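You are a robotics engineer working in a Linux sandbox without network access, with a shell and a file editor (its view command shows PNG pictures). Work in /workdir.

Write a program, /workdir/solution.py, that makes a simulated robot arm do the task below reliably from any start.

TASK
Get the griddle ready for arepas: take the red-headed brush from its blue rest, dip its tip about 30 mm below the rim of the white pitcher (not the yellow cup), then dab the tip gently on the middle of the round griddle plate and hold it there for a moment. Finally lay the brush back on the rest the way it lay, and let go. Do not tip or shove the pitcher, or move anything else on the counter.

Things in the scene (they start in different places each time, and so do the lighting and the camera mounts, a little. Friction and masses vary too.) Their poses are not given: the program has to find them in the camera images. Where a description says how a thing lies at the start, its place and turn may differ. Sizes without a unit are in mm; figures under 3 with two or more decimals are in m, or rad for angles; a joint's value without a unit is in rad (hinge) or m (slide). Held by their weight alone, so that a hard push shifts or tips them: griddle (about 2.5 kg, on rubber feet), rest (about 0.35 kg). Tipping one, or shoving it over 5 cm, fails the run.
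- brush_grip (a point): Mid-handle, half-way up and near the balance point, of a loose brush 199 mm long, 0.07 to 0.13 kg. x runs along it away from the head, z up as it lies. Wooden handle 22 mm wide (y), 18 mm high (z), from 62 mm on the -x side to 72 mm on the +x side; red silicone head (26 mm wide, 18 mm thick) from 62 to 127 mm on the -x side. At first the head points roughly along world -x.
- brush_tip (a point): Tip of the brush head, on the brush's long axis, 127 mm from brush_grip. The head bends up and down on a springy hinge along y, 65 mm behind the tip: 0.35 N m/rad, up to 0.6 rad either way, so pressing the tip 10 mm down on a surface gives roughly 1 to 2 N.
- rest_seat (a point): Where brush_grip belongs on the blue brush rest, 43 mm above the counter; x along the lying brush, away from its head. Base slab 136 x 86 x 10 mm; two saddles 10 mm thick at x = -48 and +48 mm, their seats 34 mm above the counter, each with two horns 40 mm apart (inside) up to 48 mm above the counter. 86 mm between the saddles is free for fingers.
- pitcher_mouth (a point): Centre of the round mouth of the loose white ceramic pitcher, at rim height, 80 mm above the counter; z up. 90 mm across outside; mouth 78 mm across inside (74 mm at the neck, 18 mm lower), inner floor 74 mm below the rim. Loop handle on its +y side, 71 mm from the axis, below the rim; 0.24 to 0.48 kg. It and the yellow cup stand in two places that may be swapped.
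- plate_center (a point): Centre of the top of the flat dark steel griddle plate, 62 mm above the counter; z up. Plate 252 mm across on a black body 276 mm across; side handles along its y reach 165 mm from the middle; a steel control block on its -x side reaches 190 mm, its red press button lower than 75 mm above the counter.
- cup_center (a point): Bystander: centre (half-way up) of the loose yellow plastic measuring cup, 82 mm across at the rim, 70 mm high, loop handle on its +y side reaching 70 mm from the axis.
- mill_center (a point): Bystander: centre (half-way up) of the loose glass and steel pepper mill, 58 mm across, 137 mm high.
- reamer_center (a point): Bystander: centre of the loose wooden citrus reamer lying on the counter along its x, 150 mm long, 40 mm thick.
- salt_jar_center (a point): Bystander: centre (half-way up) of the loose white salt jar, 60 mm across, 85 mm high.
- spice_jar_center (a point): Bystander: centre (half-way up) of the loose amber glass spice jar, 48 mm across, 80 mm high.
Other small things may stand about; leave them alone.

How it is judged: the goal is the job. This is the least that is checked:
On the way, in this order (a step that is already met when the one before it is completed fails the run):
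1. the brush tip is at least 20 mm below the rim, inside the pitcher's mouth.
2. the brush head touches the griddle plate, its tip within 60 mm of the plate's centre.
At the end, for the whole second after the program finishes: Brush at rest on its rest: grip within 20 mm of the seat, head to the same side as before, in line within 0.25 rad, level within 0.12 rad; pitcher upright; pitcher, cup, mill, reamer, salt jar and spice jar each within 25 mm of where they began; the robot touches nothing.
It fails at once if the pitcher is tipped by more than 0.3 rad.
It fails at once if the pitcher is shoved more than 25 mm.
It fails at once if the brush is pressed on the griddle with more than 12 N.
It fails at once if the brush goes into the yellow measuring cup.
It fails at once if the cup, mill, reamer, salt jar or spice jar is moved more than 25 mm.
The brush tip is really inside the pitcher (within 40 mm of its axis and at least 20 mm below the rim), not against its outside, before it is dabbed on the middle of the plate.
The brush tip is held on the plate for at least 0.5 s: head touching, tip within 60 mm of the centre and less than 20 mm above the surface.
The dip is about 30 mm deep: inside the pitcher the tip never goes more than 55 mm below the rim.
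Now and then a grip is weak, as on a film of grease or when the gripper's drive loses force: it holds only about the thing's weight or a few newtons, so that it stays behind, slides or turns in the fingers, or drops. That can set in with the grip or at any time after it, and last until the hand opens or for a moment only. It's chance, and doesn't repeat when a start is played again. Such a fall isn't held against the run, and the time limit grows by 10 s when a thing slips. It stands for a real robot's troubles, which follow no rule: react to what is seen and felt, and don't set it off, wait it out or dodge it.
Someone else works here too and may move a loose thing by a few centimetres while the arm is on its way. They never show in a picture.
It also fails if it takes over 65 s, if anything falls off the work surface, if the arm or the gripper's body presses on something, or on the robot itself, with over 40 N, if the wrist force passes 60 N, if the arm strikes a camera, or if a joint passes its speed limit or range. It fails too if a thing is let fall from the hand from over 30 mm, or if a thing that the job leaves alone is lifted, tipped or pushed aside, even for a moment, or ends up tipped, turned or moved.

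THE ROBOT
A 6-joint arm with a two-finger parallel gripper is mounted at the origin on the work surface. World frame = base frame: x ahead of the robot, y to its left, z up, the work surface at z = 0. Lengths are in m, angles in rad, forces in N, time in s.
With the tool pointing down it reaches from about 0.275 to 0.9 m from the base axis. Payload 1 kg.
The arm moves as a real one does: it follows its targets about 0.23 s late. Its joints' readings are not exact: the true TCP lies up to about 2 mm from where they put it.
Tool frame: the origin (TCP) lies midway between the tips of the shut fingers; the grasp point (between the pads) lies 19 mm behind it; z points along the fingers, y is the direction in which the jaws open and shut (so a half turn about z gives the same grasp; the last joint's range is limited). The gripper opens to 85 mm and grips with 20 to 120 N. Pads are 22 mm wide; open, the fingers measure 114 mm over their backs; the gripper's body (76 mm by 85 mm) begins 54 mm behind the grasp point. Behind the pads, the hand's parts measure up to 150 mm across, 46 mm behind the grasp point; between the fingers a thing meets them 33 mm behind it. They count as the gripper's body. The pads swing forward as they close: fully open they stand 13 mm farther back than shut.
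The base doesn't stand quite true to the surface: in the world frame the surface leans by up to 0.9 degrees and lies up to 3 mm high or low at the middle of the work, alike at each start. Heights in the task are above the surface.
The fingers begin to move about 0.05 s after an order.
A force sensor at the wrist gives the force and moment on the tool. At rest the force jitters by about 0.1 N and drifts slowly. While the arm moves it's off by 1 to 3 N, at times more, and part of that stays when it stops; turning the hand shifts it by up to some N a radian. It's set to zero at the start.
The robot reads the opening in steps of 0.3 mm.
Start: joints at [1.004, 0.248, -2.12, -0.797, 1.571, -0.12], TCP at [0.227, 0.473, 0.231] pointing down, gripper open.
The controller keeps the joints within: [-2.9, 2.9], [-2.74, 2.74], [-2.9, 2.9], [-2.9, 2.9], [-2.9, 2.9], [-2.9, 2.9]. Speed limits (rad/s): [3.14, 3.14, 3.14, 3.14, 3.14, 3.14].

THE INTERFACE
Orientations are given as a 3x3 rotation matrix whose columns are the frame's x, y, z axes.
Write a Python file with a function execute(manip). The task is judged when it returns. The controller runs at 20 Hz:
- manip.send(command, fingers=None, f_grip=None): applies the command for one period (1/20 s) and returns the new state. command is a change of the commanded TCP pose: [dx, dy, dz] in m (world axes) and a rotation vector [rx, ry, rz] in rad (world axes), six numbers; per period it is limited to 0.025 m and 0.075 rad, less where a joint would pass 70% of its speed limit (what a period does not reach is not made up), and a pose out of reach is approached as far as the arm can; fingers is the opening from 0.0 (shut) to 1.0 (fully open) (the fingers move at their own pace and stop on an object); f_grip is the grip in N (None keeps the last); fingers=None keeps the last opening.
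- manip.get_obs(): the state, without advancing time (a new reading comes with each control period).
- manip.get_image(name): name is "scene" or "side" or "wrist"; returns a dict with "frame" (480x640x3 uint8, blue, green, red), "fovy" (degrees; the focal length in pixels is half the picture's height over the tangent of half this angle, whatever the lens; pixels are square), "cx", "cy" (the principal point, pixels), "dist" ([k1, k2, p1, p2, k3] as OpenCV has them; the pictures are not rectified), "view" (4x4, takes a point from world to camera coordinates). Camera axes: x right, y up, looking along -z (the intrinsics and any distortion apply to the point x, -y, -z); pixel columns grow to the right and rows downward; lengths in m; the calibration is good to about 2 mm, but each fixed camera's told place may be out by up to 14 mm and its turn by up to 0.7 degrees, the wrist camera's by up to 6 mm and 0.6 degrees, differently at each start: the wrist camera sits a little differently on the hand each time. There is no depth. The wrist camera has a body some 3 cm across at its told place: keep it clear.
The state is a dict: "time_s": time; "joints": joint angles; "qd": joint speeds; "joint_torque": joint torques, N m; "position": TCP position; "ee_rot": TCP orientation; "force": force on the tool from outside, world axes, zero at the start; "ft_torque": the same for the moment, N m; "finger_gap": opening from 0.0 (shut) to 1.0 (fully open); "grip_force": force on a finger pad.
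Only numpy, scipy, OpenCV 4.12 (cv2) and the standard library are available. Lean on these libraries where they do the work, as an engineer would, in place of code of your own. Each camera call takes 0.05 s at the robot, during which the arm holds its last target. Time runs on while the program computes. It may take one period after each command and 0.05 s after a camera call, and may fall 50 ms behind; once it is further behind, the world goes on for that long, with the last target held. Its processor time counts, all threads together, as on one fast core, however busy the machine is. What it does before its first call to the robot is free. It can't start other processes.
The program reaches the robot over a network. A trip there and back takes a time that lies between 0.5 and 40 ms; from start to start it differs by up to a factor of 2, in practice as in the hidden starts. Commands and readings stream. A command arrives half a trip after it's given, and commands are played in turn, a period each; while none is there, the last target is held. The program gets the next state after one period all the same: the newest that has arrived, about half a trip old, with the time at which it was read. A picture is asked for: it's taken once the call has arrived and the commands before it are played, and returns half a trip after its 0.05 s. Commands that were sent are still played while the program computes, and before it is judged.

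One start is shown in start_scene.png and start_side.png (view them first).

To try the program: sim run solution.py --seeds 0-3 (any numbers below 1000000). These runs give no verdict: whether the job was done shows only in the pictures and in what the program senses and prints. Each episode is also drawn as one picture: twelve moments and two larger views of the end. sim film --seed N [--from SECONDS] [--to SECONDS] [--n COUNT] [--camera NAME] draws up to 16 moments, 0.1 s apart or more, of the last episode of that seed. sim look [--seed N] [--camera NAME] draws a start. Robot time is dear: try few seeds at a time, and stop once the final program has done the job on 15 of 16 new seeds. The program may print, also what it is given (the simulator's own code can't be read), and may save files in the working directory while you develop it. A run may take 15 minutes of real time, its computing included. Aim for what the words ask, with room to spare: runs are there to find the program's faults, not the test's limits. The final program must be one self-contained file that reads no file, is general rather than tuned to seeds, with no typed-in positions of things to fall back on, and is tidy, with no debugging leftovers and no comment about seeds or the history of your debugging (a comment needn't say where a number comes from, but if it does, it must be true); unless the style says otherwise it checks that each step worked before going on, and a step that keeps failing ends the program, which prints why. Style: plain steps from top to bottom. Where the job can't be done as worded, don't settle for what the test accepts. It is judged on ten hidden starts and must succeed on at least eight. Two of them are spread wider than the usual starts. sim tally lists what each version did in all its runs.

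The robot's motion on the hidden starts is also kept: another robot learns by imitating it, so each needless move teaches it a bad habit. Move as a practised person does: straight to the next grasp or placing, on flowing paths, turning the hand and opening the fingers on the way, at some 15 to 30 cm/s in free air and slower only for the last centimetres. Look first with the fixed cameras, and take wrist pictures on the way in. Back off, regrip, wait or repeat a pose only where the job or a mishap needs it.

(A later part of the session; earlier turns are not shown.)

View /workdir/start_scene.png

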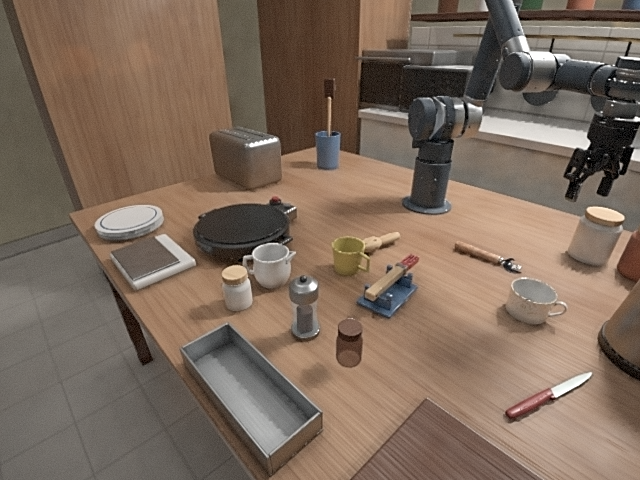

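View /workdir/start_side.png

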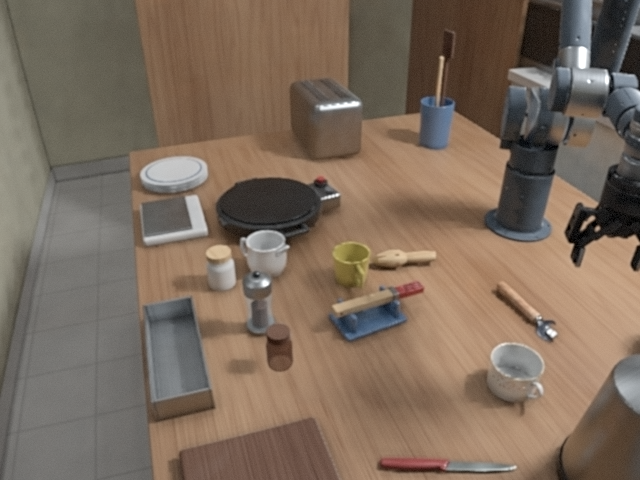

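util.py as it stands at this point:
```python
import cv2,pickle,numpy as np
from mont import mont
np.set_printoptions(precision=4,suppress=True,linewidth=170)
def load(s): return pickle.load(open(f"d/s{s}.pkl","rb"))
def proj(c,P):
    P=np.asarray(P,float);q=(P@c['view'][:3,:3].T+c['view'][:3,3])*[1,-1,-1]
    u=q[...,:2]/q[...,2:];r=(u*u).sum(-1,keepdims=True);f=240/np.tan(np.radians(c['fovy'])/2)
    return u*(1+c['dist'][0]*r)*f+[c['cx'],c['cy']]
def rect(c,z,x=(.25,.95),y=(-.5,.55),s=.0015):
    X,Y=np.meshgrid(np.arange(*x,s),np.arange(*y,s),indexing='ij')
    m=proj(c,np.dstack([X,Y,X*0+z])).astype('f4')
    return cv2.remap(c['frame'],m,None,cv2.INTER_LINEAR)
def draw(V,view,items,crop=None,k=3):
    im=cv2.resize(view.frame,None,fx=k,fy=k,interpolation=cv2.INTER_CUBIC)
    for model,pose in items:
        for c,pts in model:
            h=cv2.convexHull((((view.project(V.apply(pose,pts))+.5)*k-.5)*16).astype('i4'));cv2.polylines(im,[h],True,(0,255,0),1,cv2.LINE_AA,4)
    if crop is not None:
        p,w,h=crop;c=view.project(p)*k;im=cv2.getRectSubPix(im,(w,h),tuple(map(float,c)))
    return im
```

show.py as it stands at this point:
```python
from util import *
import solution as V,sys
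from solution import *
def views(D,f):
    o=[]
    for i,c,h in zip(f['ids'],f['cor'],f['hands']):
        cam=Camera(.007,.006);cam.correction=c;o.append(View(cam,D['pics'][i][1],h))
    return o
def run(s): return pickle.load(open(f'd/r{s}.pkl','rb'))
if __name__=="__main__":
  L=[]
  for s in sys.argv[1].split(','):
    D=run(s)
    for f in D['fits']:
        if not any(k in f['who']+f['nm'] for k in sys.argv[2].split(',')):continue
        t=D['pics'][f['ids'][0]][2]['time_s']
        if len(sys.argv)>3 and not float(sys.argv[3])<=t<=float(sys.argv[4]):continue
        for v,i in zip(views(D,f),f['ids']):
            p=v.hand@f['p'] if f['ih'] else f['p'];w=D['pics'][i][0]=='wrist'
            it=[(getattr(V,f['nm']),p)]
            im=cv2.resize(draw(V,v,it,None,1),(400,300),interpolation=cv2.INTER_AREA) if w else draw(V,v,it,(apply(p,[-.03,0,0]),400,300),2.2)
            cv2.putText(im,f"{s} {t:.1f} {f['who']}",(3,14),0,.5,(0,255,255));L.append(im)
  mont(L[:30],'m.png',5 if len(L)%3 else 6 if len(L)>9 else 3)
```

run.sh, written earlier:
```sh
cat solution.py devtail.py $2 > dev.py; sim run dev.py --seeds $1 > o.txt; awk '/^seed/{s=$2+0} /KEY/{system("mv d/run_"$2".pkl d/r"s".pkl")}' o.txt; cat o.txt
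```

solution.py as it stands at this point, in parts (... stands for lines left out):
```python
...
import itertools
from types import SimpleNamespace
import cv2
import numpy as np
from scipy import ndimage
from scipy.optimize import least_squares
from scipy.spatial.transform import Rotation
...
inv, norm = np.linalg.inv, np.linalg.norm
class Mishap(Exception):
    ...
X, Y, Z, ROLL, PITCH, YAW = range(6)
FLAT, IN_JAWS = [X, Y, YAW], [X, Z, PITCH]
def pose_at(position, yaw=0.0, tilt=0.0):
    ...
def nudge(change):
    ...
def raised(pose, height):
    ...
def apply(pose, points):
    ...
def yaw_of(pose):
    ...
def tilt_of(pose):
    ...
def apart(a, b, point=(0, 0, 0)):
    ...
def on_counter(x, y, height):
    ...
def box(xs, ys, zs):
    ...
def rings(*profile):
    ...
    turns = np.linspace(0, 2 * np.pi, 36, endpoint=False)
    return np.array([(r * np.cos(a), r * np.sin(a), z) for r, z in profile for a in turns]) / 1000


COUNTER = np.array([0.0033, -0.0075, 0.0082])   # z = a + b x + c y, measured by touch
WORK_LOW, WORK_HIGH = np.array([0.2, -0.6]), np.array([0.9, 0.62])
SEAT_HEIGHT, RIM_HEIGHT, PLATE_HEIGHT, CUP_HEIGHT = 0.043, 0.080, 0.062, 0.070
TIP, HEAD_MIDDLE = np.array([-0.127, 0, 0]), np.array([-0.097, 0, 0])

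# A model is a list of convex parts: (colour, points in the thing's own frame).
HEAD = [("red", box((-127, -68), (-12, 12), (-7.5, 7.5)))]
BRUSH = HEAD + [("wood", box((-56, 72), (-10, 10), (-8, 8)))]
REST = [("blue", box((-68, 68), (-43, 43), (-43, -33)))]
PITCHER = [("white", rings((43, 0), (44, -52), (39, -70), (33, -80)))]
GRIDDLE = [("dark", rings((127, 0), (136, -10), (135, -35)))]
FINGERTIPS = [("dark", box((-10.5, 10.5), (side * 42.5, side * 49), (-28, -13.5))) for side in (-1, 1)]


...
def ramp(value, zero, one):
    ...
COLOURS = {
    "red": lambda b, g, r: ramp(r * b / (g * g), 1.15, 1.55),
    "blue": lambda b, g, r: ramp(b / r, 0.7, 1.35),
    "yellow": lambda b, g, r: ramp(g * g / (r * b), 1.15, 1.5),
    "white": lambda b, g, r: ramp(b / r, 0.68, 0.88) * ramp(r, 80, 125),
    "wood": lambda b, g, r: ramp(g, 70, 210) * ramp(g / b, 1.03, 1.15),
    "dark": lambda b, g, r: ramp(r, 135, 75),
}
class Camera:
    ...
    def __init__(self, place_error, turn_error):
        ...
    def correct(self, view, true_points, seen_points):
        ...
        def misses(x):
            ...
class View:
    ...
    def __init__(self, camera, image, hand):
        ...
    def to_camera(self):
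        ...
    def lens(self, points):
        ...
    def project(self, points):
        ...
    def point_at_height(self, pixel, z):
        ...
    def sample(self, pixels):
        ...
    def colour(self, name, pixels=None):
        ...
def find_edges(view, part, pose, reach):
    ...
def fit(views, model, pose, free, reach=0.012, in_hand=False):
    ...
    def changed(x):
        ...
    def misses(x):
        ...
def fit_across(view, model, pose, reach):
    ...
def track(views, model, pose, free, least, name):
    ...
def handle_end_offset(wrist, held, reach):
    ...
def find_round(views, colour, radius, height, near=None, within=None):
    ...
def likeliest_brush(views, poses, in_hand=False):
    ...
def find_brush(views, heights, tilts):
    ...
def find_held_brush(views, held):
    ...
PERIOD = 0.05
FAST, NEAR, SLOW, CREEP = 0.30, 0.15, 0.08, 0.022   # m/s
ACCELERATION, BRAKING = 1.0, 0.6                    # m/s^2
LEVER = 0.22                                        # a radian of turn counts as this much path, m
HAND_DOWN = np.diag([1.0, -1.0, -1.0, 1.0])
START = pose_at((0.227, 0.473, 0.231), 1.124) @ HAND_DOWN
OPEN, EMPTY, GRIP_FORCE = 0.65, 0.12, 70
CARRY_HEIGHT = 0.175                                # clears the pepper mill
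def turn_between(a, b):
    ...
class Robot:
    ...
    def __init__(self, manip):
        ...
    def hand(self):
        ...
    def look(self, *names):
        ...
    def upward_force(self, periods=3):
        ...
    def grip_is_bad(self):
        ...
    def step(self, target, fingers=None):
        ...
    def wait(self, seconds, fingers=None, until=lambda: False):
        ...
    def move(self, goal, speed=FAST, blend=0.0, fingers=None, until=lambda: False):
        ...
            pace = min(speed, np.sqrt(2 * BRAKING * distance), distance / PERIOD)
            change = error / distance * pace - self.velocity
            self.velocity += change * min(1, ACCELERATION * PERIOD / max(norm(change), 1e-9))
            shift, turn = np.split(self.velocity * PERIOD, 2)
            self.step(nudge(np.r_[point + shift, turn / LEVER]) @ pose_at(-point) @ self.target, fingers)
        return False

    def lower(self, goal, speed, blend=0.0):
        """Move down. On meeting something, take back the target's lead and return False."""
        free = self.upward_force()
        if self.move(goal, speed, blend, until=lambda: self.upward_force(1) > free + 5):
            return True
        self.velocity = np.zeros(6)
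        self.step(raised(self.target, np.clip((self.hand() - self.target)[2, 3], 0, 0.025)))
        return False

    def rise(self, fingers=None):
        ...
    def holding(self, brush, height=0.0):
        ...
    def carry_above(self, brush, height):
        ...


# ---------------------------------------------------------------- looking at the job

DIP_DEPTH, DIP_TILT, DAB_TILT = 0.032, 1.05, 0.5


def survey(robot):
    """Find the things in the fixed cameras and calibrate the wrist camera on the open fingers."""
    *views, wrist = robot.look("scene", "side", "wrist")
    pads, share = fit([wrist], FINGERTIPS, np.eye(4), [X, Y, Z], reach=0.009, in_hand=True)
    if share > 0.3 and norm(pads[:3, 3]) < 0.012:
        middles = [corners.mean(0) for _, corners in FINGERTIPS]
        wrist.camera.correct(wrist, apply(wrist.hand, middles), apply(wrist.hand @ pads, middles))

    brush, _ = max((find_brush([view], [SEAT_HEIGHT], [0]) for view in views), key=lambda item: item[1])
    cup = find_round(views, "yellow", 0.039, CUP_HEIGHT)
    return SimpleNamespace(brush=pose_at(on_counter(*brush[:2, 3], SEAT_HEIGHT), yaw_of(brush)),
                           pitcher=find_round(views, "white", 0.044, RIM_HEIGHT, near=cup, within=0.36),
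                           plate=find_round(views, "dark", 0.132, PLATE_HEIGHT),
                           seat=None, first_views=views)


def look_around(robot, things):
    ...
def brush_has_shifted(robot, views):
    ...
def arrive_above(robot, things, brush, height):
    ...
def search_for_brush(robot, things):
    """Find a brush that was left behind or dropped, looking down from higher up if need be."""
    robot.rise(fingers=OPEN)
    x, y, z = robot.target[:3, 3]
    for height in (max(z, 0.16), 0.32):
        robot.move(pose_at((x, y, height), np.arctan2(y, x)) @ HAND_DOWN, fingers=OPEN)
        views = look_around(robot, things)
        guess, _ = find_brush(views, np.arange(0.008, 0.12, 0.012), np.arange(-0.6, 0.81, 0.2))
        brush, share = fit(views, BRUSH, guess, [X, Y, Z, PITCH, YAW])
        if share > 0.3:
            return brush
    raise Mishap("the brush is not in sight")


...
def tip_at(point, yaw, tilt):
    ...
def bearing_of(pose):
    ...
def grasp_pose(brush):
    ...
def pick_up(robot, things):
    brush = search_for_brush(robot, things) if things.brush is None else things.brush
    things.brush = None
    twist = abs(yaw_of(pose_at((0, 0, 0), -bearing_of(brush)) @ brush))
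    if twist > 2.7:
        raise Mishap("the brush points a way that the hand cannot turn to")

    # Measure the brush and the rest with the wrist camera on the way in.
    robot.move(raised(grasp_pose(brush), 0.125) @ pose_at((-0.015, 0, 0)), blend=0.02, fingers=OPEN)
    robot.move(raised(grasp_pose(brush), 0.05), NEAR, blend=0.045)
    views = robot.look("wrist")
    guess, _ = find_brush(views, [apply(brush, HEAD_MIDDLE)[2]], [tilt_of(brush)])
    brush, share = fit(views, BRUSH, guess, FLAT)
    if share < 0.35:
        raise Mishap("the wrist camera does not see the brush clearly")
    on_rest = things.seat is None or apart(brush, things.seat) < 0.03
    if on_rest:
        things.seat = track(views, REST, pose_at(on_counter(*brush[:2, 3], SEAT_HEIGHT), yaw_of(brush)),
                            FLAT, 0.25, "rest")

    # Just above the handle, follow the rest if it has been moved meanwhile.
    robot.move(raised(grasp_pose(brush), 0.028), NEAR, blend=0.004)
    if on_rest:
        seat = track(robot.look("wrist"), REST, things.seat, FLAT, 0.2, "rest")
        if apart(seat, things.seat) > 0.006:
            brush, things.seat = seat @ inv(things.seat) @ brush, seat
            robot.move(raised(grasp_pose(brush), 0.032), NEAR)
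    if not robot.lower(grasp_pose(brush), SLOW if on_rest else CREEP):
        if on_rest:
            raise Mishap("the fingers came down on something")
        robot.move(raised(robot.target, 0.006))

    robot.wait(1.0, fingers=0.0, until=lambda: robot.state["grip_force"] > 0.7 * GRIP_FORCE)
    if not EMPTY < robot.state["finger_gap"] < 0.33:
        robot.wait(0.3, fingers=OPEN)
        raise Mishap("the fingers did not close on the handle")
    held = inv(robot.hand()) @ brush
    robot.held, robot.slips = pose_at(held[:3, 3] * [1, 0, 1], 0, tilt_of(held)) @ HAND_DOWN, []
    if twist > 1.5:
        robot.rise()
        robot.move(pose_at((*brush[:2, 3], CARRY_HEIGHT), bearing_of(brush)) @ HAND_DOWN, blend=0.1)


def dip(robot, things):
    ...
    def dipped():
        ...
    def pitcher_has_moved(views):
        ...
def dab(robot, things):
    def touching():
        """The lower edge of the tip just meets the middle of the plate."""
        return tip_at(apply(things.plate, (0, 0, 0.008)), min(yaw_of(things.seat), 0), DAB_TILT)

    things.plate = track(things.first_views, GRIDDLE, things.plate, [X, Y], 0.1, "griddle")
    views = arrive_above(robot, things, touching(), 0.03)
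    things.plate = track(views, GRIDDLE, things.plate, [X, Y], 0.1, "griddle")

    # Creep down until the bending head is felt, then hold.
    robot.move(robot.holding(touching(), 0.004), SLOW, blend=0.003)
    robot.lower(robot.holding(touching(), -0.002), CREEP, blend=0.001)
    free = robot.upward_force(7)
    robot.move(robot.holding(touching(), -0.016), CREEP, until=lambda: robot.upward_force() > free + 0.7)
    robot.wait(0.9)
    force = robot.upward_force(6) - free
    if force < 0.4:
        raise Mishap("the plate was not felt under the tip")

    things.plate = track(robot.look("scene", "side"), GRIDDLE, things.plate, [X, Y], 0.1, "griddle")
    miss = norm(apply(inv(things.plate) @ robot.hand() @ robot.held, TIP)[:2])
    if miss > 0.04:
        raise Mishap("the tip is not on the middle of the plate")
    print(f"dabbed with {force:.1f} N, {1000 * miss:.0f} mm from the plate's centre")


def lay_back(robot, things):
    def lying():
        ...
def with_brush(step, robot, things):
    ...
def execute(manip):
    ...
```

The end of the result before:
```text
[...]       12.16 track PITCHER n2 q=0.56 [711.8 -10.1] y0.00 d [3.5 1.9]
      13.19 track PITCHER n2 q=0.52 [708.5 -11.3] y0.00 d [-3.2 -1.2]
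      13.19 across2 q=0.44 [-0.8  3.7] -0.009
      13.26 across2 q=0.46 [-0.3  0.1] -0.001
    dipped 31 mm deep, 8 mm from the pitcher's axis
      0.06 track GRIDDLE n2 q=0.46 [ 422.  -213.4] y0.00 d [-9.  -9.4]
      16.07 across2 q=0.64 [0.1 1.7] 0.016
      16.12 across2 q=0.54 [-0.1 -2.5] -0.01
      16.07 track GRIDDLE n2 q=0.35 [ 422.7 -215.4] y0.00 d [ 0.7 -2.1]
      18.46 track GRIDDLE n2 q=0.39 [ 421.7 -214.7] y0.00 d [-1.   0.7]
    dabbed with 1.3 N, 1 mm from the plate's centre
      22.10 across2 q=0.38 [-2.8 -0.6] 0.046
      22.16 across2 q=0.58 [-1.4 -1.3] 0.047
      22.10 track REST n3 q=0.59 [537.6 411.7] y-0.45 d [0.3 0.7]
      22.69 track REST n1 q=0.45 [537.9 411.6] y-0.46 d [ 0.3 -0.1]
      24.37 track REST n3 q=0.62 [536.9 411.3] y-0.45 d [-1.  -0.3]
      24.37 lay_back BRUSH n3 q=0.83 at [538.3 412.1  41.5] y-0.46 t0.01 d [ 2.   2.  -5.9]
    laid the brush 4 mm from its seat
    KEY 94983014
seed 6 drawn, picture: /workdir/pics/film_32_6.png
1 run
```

```bash
cd /workdir; python3 - <<'E'
s=open('solution.py').read()
s=s.replace('''def survey(robot):''','''def seated(pose):
    """The same place and heading, level and at the height of the rest's seat."""
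    return pose_at(on_counter(*pose[:2, 3], SEAT_HEIGHT), yaw_of(pose))


def survey(robot):''')
s=s.replace("pose_at(on_counter(*brush[:2, 3], SEAT_HEIGHT), yaw_of(brush)),\n                            FLAT","seated(brush), FLAT")
s=s.replace("pose_at(on_counter(*brush[:2, 3], SEAT_HEIGHT), yaw_of(brush))","seated(brush)")
s=s.replace('''        if share > 0.3:
            return brush
''','''        if share > 0.3:
            on_seat = apart(brush, seated(brush)) < 0.006 and abs(tilt_of(brush)) < 0.06
            return seated(brush) if on_seat else brush
''')
open('solution.py','w').write(s)
E
cat > inj.py <<'E'
_S={}
def _inject(o,f,g):
    mode=MODES[int(_D['pics'][0][1]['frame'].sum())]
    if o['grip_force']>30:_S.setdefault('g',o['time_s'])
    if 'g' in _S and o['time_s']>_S['g']+mode[0]:
        _S['n']=_S.get('n',0)+1
        if _S['n']==1:print('INJECT',round(o['time_s'],2))
        if _S['n']<=mode[1]:return mode[2],g
        if _S['n']==mode[1]+1:return 0.0,g
    return f,g
E
cat > mk.py <<'E'
from util import *
import sys
m={int(load(k)['scene']['frame'].sum()):v for k,v in eval(sys.argv[1]).items()}
open('inj2.py','w').write(open('inj.py').read()+f"MODES={m}\n")
E
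python3 mk.py "{7:(1.1,5,.4),8:(6.6,5,.4),9:(1.9,1,.30),10:(1.3,2,.29)}"; bash run.sh 7-10 inj2.py | grep -v -e across -e FINGERT
```

```text
seed 7: ran (29.51 s, 0.96 s of it while the program computed)
  peaks (forces smoothed over 0.04 s; joint_speed as a share of its limit): {'wrist_N': 3.47, 'joint_speed': 0.45}
  printed:
      2.07 pick_up BRUSH n1 q=0.85 at [592.5 380.4  45. ] y0.48 t0.00 d [4.3 0.6 0. ]
      2.07 track REST n1 q=0.82 [589.2 377.5] y0.50 d [-3.3 -2.9]
      2.58 track REST n1 q=0.70 [589.9 377.3] y0.51 d [ 0.6 -0.1]
    INJECT 4.48
    dip: the brush slipped out of the fingers
      6.57 search_for_brush BRUSH n3 q=0.61 at [608.1 266.2  10.2] y0.14 t0.04 d [ 4.1 -1.4 -2.9]
      8.03 pick_up BRUSH n1 q=0.85 at [608.8 264.8  10.4] y0.12 t0.04 d [3.5 2.  0.2]
      12.75 track PITCHER n2 q=0.80 [473.5  73.4] y0.00 d [ 3.4 -3.6]
      13.42 track PITCHER n2 q=0.76 [473.9  74.2] y0.00 d [0.4 0.8]
      14.30 track PITCHER n2 q=0.69 [473.4  73.7] y0.00 d [-0.5 -0.4]
    dipped 30 mm deep, 9 mm from the pitcher's axis
      0.06 track GRIDDLE n2 q=0.51 [ 515.  -199.9] y0.00 d [-15.  -28.9]
      17.09 <genexpr> BRUSH n3 q=0.44 at [-4.4  0.  -2.3] y0.00 t0.05 d [-3.3  0.  -2.6]
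      17.09 <genexpr> BRUSH n3 q=0.44 at [-4.5  0.  -2.2] y-0.00 t0.05 d [-5.   0.   8.7]
      17.09 track GRIDDLE n2 q=0.41 [ 517.3 -198.3] y0.00 d [2.3 1.6]
    dab: the plate was not felt under the tip
      0.06 track GRIDDLE n2 q=0.53 [ 513.2 -201.2] y0.00 d [-4.1 -2.9]
      20.37 <genexpr> BRUSH n3 q=0.42 at [-4.1  0.  -2. ] y0.00 t0.05 d [-3.   0.  -2.8]
      20.37 <genexpr> BRUSH n3 q=0.44 at [-3.9  0.  -2. ] y-0.00 t0.05 d [-4.4  0.   8.2]
      20.37 track GRIDDLE n2 q=0.43 [ 517.5 -198.3] y0.00 d [4.2 2.9]
      22.82 track GRIDDLE n2 q=0.41 [ 516.6 -199.4] y0.00 d [-0.8 -1.1]
    dabbed with 1.2 N, 2 mm from the plate's centre
      25.92 track REST n3 q=0.80 [589.2 377.5] y0.49 d [0. 0.]
      26.39 track REST n1 q=0.67 [589.5 378. ] y0.49 d [0.3 0.5]
      28.07 track REST n3 q=0.78 [589.  377.2] y0.50 d [-0.5 -0.8]
      28.07 lay_back BRUSH n3 q=0.81 at [590.5 379.1  43.9] y0.48 t0.02 d [ 0.7  3.5 -3.4]
    laid the brush 3 mm from its seat
    KEY 103073890
seed 8: ran (27.26 s, 1.11 s of it while the program computed)
  peaks (forces smoothed over 0.04 s; joint_speed as a share of its limit): {'wrist_N': 9.5, 'joint_speed': 0.58}; upsets: ['griddle was moved 16 mm at 10.7 s']
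  printed:
      2.12 pick_up BRUSH n1 q=0.70 at [507.  345.1  45.3] y-0.21 t0.00 d [-0.8 -1.8  0. ]
      2.12 track REST n1 q=0.80 [507.3 343.1] y-0.25 d [ 0.3 -2. ]
      2.68 track REST n1 q=0.67 [506.7 343.4] y-0.24 d [-0.6  0.3]
      6.27 track PITCHER n2 q=0.71 [591.   46.6] y0.00 d [-3.8  3.1]
      6.92 track PITCHER n2 q=0.68 [591.2  47. ] y0.00 d [0.3 0.4]
      7.91 track PITCHER n2 q=0.65 [591.2  47.3] y0.00 d [-0.   0.2]
    dipped 31 mm deep, 8 mm from the pitcher's axis
      0.06 track GRIDDLE n2 q=0.41 [ 472.2 -232.2] y0.00 d [ -8.3 -11.7]
    INJECT 10.12
      10.65 <genexpr> BRUSH n3 q=0.04 at [  9.7   0.  -30.8] y0.00 t-0.30 d [15.6  0.  21.9]
      10.65 <genexpr> BRUSH n3 q=0.06 at [ 3.   0.  -6.5] y0.00 t-0.67 d [-5.3 -0.   0.1]
    the brush's tip has shifted 93 mm in the hand
    dab: the grip does not hold the brush
    dab: the brush slipped out of the fingers
      11.72 search_for_brush BRUSH n3 q=0.46 at [ 720.  -205.3   10.8] y-1.04 t0.02 d [-1.4  0.8 -0.2]
      13.22 pick_up BRUSH n1 q=0.77 at [ 722.7 -204.5   10.8] y-1.03 t0.02 d [-0.4 -1.1  0. ]
      0.06 track GRIDDLE n2 q=0.43 [ 470.8 -235.1] y0.00 d [-1.5 -2.9]
      17.84 track GRIDDLE n2 q=0.41 [ 468.6 -223.1] y0.00 d [-2.2 12. ]
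      19.95 track GRIDDLE n2 q=0.47 [ 467.7 -226.8] y0.00 d [-0.9 -3.7]
    dabbed with 1.5 N, 4 mm from the plate's centre
      23.36 track REST n3 q=0.52 [505.7 343.7] y-0.27 d [-1.6  0.6]
      24.00 track REST n1 q=0.55 [506.7 344.9] y-0.25 d [1.  1.2]
      25.73 track REST n3 q=0.45 [505.  341.3] y-0.22 d [-1.7 -3.5]
      25.73 lay_back BRUSH n3 q=0.78 at [510.2 346.8  47.5] y-0.25 t0.01 d [6.  8.9 1.5]
    laid the brush 8 mm from its seat
    KEY 101117370
seed 9: ran (25.07 s, 0.97 s of it while the program computed)
  peaks (forces smoothed over 0.04 s; joint_speed as a share of its limit): {'wrist_N': 4.05, 'joint_speed': 0.41}; upsets: ['griddle was moved 22 mm at 15.3 s']
  printed:
      2.07 pick_up BRUSH n1 q=0.84 at [518.8 377.5  45.7] y-0.20 t0.00 d [ 2.8 -2.6  0. ]
      2.07 track REST n1 q=0.75 [514.3 380. ] y-0.19 d [-4.5  2.5]
      2.63 track REST n1 q=0.68 [513.5 379.3] y-0.18 d [-0.9 -0.7]
    dip: the brush slipped out of the fingers
      4.96 search_for_brush BRUSH n3 q=0.80 at [516.6 380.5  44.4] y-0.19 t0.02 d [7.1 1.9 9.7]
    INJECT 5.39
      6.56 pick_up BRUSH n1 q=0.82 at [518.8 378.6  45.5] y-0.20 t0.00 d [ 4.5 -3.1  0. ]
      6.56 track REST n1 q=0.82 [513.9 379.8] y-0.19 d [-4.9  1.2]
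      7.08 track REST n1 q=0.65 [513.4 379.3] y-0.17 d [-0.5 -0.5]
      10.40 track PITCHER n2 q=0.69 [626.4 151.7] y0.00 d [ -5.5 -27.3]
      11.10 track PITCHER n2 q=0.67 [626.7 152.1] y0.00 d [0.2 0.4]
      11.99 track PITCHER n2 q=0.61 [626.4 151.9] y0.00 d [-0.3 -0.2]
    dipped 30 mm deep, 8 mm from the pitcher's axis
      0.06 track GRIDDLE n2 q=0.26 [ 514.8 -325.9] y0.00 d [-15.2 -55.9]
      15.29 track GRIDDLE n2 q=0.33 [ 509.5 -354.4] y0.00 d [ -5.3 -28.5]
      17.49 track GRIDDLE n2 q=0.30 [ 489.6 -365. ] y0.00 d [-19.9 -10.6]
    dabbed with 1.4 N, 23 mm from the plate's centre
      21.39 track REST n3 q=0.62 [513.2 379.4] y-0.19 d [-0.7 -0.4]
      21.88 track REST n1 q=0.57 [513.4 380.9] y-0.19 d [0.2 1.5]
      23.55 track REST n3 q=0.56 [513.4 378.8] y-0.18 d [-0.  -2.2]
      23.55 lay_back BRUSH n3 q=0.80 at [510.5 381.1  47.9] y-0.19 t0.03 d [-2.6  3.8 -0.9]
    laid the brush 4 mm from its seat
    KEY 106099610
seed 10: ran (26.99 s, 0.93 s of it while the program computed)
  peaks (forces smoothed over 0.04 s; joint_speed as a share of its limit): {'wrist_N': 3.58, 'joint_speed': 0.51}
  printed:
      2.38 pick_up BRUSH n1 q=0.78 at [571.  327.3  44.8] y-0.37 t0.00 d [0.3 0.3 0. ]
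      2.38 track REST n1 q=0.78 [571.2 330.3] y-0.36 d [0.2 3.1]
      2.89 track REST n1 q=0.67 [570.6 329.8] y-0.34 d [-0.6 -0.5]
    INJECT 4.99
    dip: the brush slipped out of the fingers
      6.92 search_for_brush BRUSH n3 q=0.77 at [624.3 209.6  10. ] y-0.73 t-0.03 d [ 4.9 -3.3  5.6]
      8.76 pick_up BRUSH n1 q=0.83 at [622.  209.8   9.9] y-0.71 t-0.03 d [-1.5 -4.1 -0.1]
      13.04 track PITCHER n2 q=0.81 [526.6 170.1] y0.00 d [ -0.4 -13.8]
      13.69 track PITCHER n2 q=0.77 [527.  170.6] y0.00 d [0.4 0.5]
      14.68 track PITCHER n2 q=0.74 [526.8 170.5] y0.00 d [-0.2 -0.1]
    dipped 31 mm deep, 8 mm from the pitcher's axis
      0.06 track GRIDDLE n2 q=0.60 [ 539.6 -248.3] y0.00 d [-23.4 -44.3]
      17.68 track GRIDDLE n2 q=0.43 [ 535.8 -251. ] y0.00 d [-3.8 -2.8]
      19.89 track GRIDDLE n2 q=0.42 [ 535.9 -252.3] y0.00 d [ 0.1 -1.2]
    dabbed with 1.4 N, 2 mm from the plate's centre
      23.34 track REST n3 q=0.63 [569.5 330.2] y-0.36 d [-1.7 -0.1]
      23.82 track REST n1 q=0.67 [570.7 330.4] y-0.36 d [1.3 0.2]
      25.45 track REST n3 q=0.59 [569.2 329.4] y-0.35 d [-1.6 -1. ]
      25.45 lay_back BRUSH n3 q=0.86 at [570.2 331.4  44.6] y-0.38 t0.02 d [ 2.3  5.3 -2.5]
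    laid the brush 2 mm from its seat
    KEY 97420478
seed 7 drawn, picture: /workdir/pics/film_36_7.png
seed 8 drawn, picture: /workdir/pics/film_36_8.png
seed 9 drawn, picture: /workdir/pics/film_36_9.png
seed 10 drawn, picture: /workdir/pics/film_36_10.png
4 run
```

```bash
cd /workdir; cat > t7.py <<'E'
from show import *
L=[]
for s in sys.argv[1].split(','):
    D=run(s);G=[f for f in D['fits'] if f['nm']=='GRIDDLE'];t0=D['pics'][G[1]['ids'][0]][2]['time_s']
    lg=[l[0] for l in D['log'] if t0<l[0]['time_s']<t0+2.7]
    print(s,'gap',round(lg[0]['finger_gap'],3),'z',*[int(o['position'][2]*1000) for o in lg[::2]]);print('    F',*[round(o['force'][2]-lg[0]['force'][2],1) for o in lg[::2]])
    cam=Camera(1,1);cam.correction=D['fits'][1]['cor'][0]
    w=[View(cam,i,None) for n,i,o in D['pics'] if n=='wrist' and o['ee_rot'][2,0]>.8][:2]
    p=track(w,GRIDDLE,G[0]['p'],[X,Y],0,'');print('    wrist',(p[:2,3]*1000).round(),round(fit(w,GRIDDLE,p,[X,Y],.003)[1],2),[((g['p']-p)[:2,3]*1000).round() for g in G])
    L+=[draw(V,v,[(GRIDDLE,G[-1]['p'])],(G[-1]['p'][:3,3],330,240),2.4) for v in views(D,G[-1])]+[cv2.resize(draw(V,w[0],[(GRIDDLE,p)],None,1),(330,240),interpolation=cv2.INTER_AREA)]
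mont(L,'m.png',6)
E
python3 t7.py 3,4,5,6,7,8,9,10,12,15; grep -A32 '^seed 7:' o.txt | grep across
```

View /workdir/m.png

```text
3 gap 0.243 z 146 145 145 139 132 126 121 118 116 113 111 108 106 104 103 103 103 103 103 103 103 103 103 110
    F 0.0 0.1 0.4 1.0 -0.2 0.3 -0.4 0.2 -0.3 0.3 0.6 1.1 1.8 1.3 1.3 1.4 1.2 1.3 1.3 1.0 1.0 1.3 0.2 -2.0
    wrist [ 543. -324.] 0.67 [array([4., 6.]), array([-13.,  14.]), array([-13.,  14.])]
4 gap 0.243 z 147 147 143 136 129 123 120 117 115 114 113 113 113 113 113 113 113 113 115 128 149 174 198 216
    F 0.0 0.3 -0.2 -0.5 -0.7 -0.7 0.5 0.4 0.5 0.3 0.5 0.4 0.4 0.5 0.5 0.6 0.6 0.5 -2.2 -1.0 -0.6 -0.1 0.3 0.7
    wrist [ 575. -186.] 0.48 [array([2., 3.]), array([2., 2.]), array([1., 1.])]
5 gap 0.243 z 147 146 143 137 129 123 119 117 115 114 114 114 113 113 113 113 113 113 120 137 160 185 207 223
    F 0.0 0.3 0.5 -1.1 -1.3 -0.9 -0.2 -0.5 -0.1 -0.4 -0.0 -0.2 -0.3 -0.1 -0.3 0.0 -0.2 -0.8 -1.6 -2.0 -0.8 -1.9 -1.3 0.3
    wrist [ 545. -299.] 0.73 [array([3., 8.]), array([3., 9.]), array([3., 8.])]
6 gap 0.243 z 149 148 144 137 130 124 120 118 115 113 111 109 106 104 102 101 101 101 101 100 100 100 100 100
    F 0.0 0.4 0.6 0.4 0.2 -0.8 0.4 0.4 -0.2 -0.2 0.2 0.1 0.4 0.4 0.5 0.9 0.9 1.0 0.9 0.9 1.1 1.4 1.2 1.2
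    wrist [ 432. -215.] 0.13 [array([-10.,   1.]), array([-9., -1.]), array([-10.,   0.])]
7 gap 0.235 z 156 155 152 146 138 132 129 126 124 122 121 121 121 120 120 120 120 120 120 128 144 167 192 212 224
    F 0.0 -0.0 0.0 -0.3 -0.5 -1.3 -0.0 0.4 -0.8 0.0 0.2 -0.0 -0.1 -0.3 -0.2 -0.1 -0.1 -0.2 -1.6 -0.9 -1.1 -0.5 -0.4 0.5 0.6
    wrist [ 503. -210.] 0.6 [array([12., 10.]), array([14., 12.]), array([10.,  9.]), array([14., 12.]), array([13., 11.])]
8 gap 0.999 z 227 227 227 229 226 221 215 210 204 197 191 186 180 174 169 163 159 153 135 125 115 103 90 68
    F 0.0 -0.0 -0.5 -0.4 0.3 -0.5 -0.6 -0.9 -0.0 -0.4 -0.1 -0.8 -0.0 0.2 -0.6 0.7 -0.3 0.2 -0.3 -0.8 0.5 -0.6 -1.3 -1.2
    wrist [ 471. -235.] 0.42 [array([1., 3.]), array([-0., -0.]), array([-3., 12.]), array([-4.,  8.])]
9 gap 0.243 z 147 146 144 140 134 129 124 120 118 115 113 111 109 107 107 107 107 107 107 106 106 106 108 120
    F 0.0 0.8 0.9 1.1 0.3 0.3 0.3 -0.1 0.9 0.7 0.9 0.9 1.2 1.6 1.5 1.6 1.5 1.6 1.7 1.7 1.9 1.9 -1.7 -0.3
    wrist [ 505. -354.] 0.3 [array([ 9., 28.]), array([ 4., -0.]), array([-16., -11.])]
10 gap 0.243 z 154 154 151 144 137 130 127 124 122 120 118 115 113 112 112 111 111 111 111 111 111 111 113 125
    F 0.0 1.0 0.9 0.4 0.5 0.3 0.1 -0.2 0.5 0.4 1.1 1.1 1.7 1.4 1.6 1.5 1.9 1.8 1.7 1.6 1.8 1.7 -0.9 -2.1
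    wrist [ 538. -254.] 0.58 [array([2., 6.]), array([-2.,  3.]), array([-2.,  2.])]
12 gap 0.243 z 148 147 144 138 131 124 121 118 116 114 112 109 108 107 107 106 106 106 106 106 106 107 114
    F 0.0 0.7 0.6 0.3 -0.0 -0.1 -0.0 -0.5 0.2 0.2 1.0 1.7 1.2 1.1 1.3 1.5 1.6 1.4 1.3 1.4 1.3 0.3 -0.1
    wrist [ 525. -126.] 0.67 [array([ 3., -6.]), array([ -1., -12.]), array([ -1., -13.])]
15 gap 0.243 z 148 148 144 137 130 124 121 118 116 114 112 110 109 109 109 109 109 108 108 108 109 117 133
    F 0.0 0.8 0.9 -0.2 0.9 0.5 0.1 0.3 1.0 1.2 1.5 1.2 1.5 1.5 1.5 1.6 1.7 1.7 1.6 1.6 -0.2 0.4 -0.5
    wrist [ 526. -113.] 0.18 [array([-1., -2.]), array([-3., -5.]), array([-3., -5.])]
      6.57 across1 q=0.73 [10.6 -3.2] 0.006
      6.62 across1 q=0.90 [-0.1  2.8] -0.007
      12.75 across2 q=0.81 [3.  2.2] -0.047
      12.82 across2 q=0.71 [-3.3 -1.8] -0.03
      14.30 across2 q=0.71 [1.3 0.5] -0.049
      14.37 across2 q=0.74 [-0.7  0.6] -0.023
      17.09 across2 q=0.48 [3.4 1.5] -0.063
      17.16 across2 q=0.63 [ 3.9 -1.9] -0.055
      20.37 across2 q=0.47 [2.6 1.7] -0.059
      20.43 across2 q=0.65 [ 3.9 -1.9] -0.056
```

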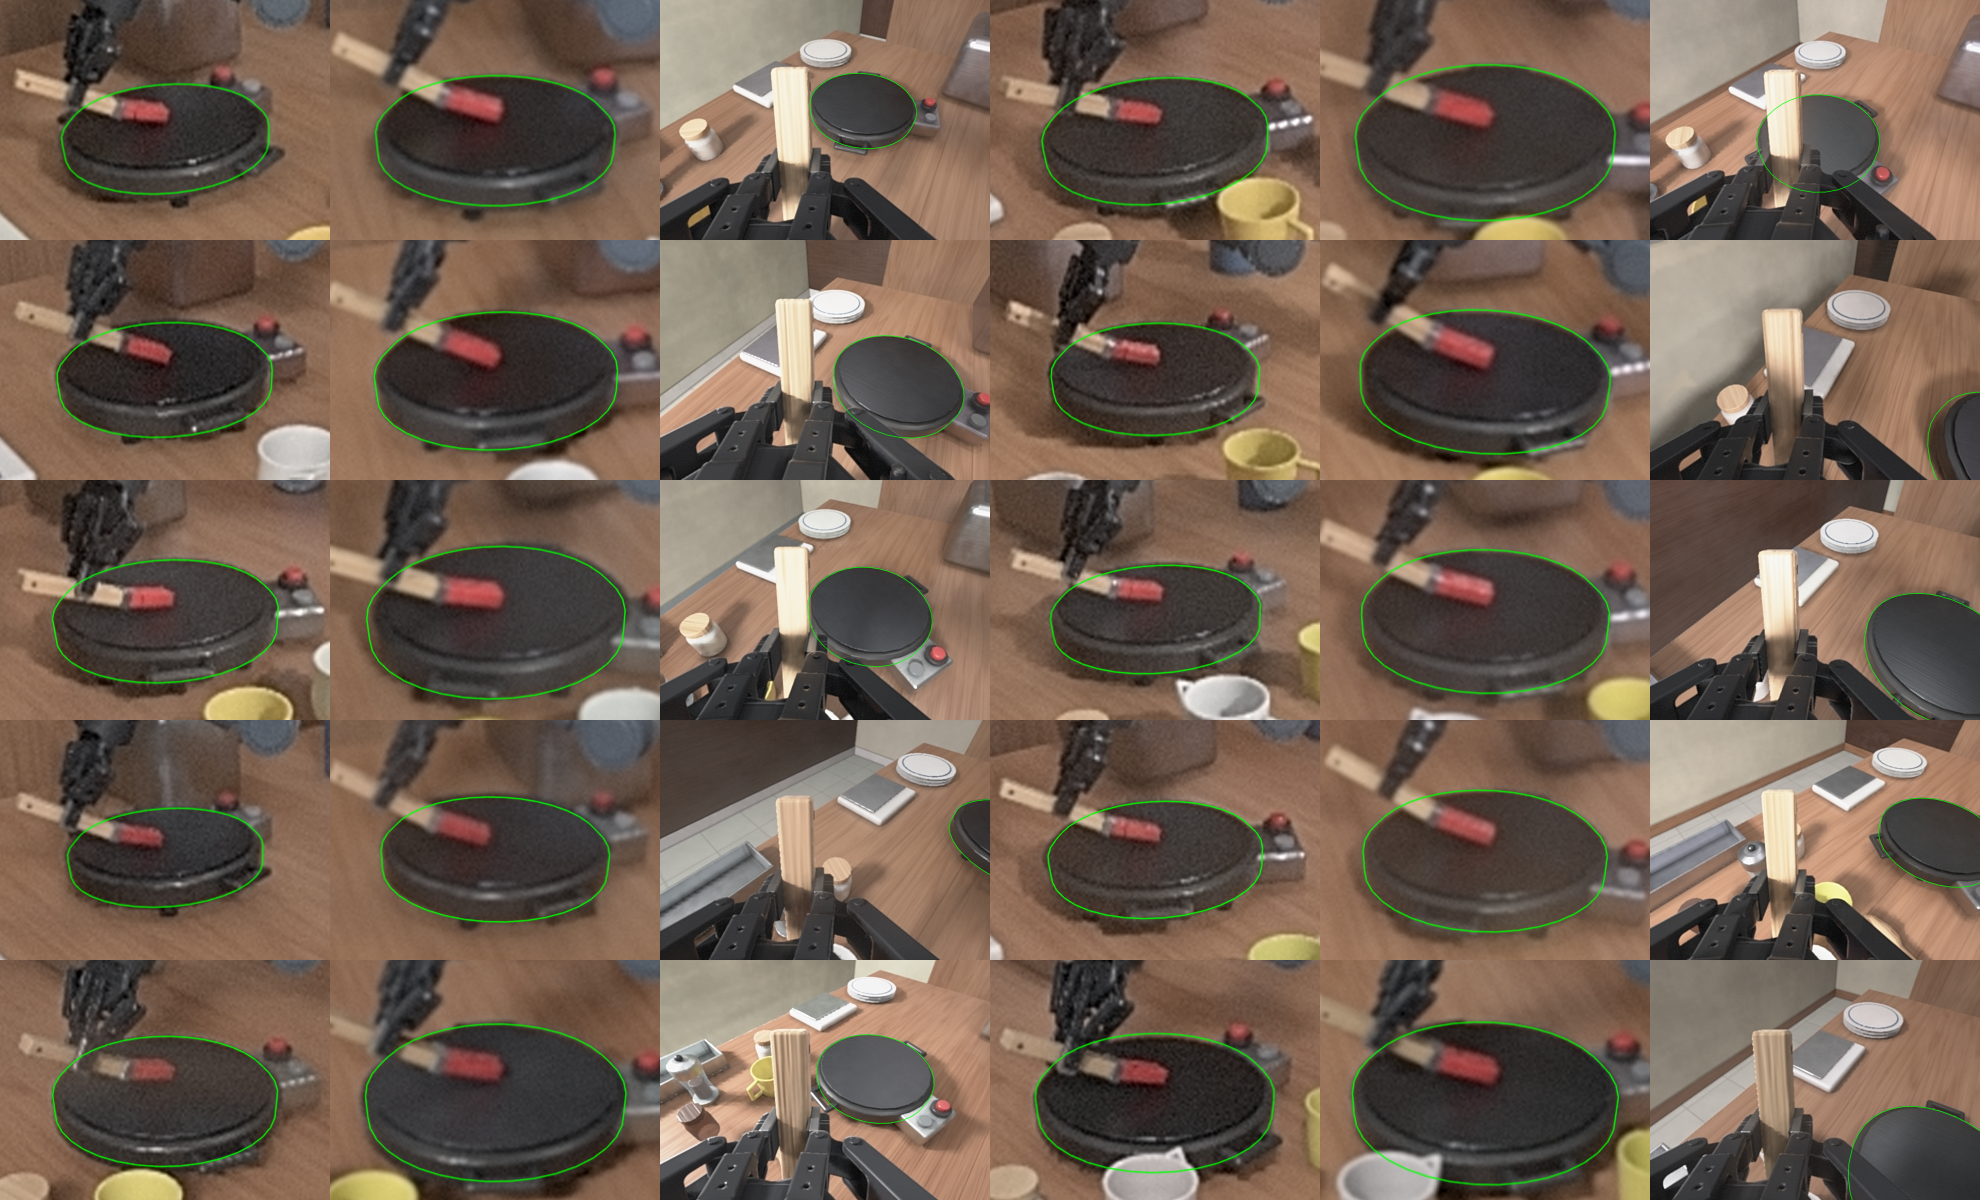

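```bash
cd /workdir; python3 - <<'E'
s=open('solution.py').read()
s=s.replace('''TIP, HEAD_MIDDLE = np.array([-0.127, 0, 0]), np.array([-0.097, 0, 0])''','''TIP, HEAD_MIDDLE, HINGE = (np.array([x, 0, 0]) for x in (-0.127, -0.097, -0.062))''')
s=s.replace('''HEAD = [("red", box((-127, -68), (-12, 12), (-7.5, 7.5)))]
BRUSH = HEAD + [("wood", box((-56, 72), (-10, 10), (-8, 8)))]''','''BRUSH = [("red", box((-127, -68), (-12, 12), (-7.5, 7.5))), ("wood", box((-56, 72), (-10, 10), (-8, 8)))]
HEAD = [("red", BRUSH[0][1] - HINGE)]''')
a=s.index("    # Creep down until the bending");b=s.index("    miss = norm(")
s=s[:a]+'''    # Press until the soft head is seen to bend, then hold it there.
    robot.move(robot.holding(touching(), 0.002), SLOW, blend=0.003)
    for depth in (0.011, 0.017, 0.022):
        robot.lower(robot.holding(touching(), -depth), CREEP, limit=3.5)
        robot.wait(0.15)
        views = robot.look("scene", "side")
        straight = robot.held @ pose_at(HINGE)
        head, share = fit(views, HEAD, straight, [PITCH], reach=0.016, in_hand=True)
        bend = -tilt_of(inv(straight) @ head)
        if share > 0.25 and bend > 0.08:
            break
    else:
        raise Mishap("the tip is not seen to press on the plate")
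    robot.wait(0.5)

    things.plate = track(views, GRIDDLE, things.plate, [X, Y], 0.1, "griddle")
'''+s[b:]
s=s.replace('dabbed with {force:.1f} N, {1000 * miss:.0f} mm from the plate\'s centre','dabbed {1000 * miss:.0f} mm from the plate\'s centre, with the head bent by {bend:.2f} rad')
s=s.replace("def lower(self, goal, speed, blend=0.0):","def lower(self, goal, speed, limit=5.0):").replace("self.move(goal, speed, blend, until=lambda: self.upward_force(1) > free + 5)","self.move(goal, speed, until=lambda: self.upward_force(1) > free + limit)")
s=s.replace('''def seated(pose):
    """The same place and heading, level and at the height of the rest's seat."""
    return pose_at(on_counter(*pose[:2, 3], SEAT_HEIGHT), yaw_of(pose))''','''def level(pose, height=SEAT_HEIGHT):
    """The same place and heading, lying level at a height above the counter."""
    return pose_at(on_counter(*pose[:2, 3], height), yaw_of(pose))''')
s=s.replace('''            on_seat = apart(brush, seated(brush)) < 0.006 and abs(tilt_of(brush)) < 0.06
            return seated(brush) if on_seat else brush
''','''            for height in (SEAT_HEIGHT, 0.009, PLATE_HEIGHT + 0.009):
                if apart(brush, level(brush, height)) < 0.006 and abs(tilt_of(brush)) < 0.07:
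                    return level(brush, height)
            return brush
''').replace("seated(","level(")
open('solution.py','w').write(s)
E
python3 - <<'E'
from show import *
for s in (3,4,5,6,7,8,9,10,12,15):
    D=run(s);G=[f for f in D['fits'] if f['nm']=='GRIDDLE'][-1];vs=views(D,G)
    b=[f for f in D['fits'] if f['who']=='pick_up'][-1];t=D['pics'][b['ids'][0]][2]['time_s']
    o=next(l[0] for l in D['log'] if l[0]['time_s']>t and l[0]['grip_force']>49);T=pose_at(o['position']);T[:3,:3]=o['ee_rot']
    h=inv(T)@b['p'];st=pose_at(h[:3,3]*[1,0,1],0,tilt_of(h))@HAND_DOWN@pose_at(HINGE)
    hd,q=fit(vs,HEAD,st,[PITCH],.016,True);tip=apply(vs[0].hand@st,TIP-HINGE)
    print(s,'press',round(1000*(G['p'][2,3]+.008-tip[2]),1),'bend',round(-tilt_of(inv(st)@hd),3),round(q,2))
E
```

```text
3 press 11.1 bend 0.121 0.14
4 press 2.7 bend 0.162 0.32
5 press 1.7 bend 0.179 0.28
6 press 15.7 bend 0.015 0.21
7 press 15.7 bend 0.023 0.22
8 press 9.2 bend 0.044 0.17
9 press 8.5 bend 0.039 0.35
10 press 11.4 bend 0.066 0.41
12 press 10.3 bend 0.228 0.32
15 press 8.2 bend -0.044 0.14
```

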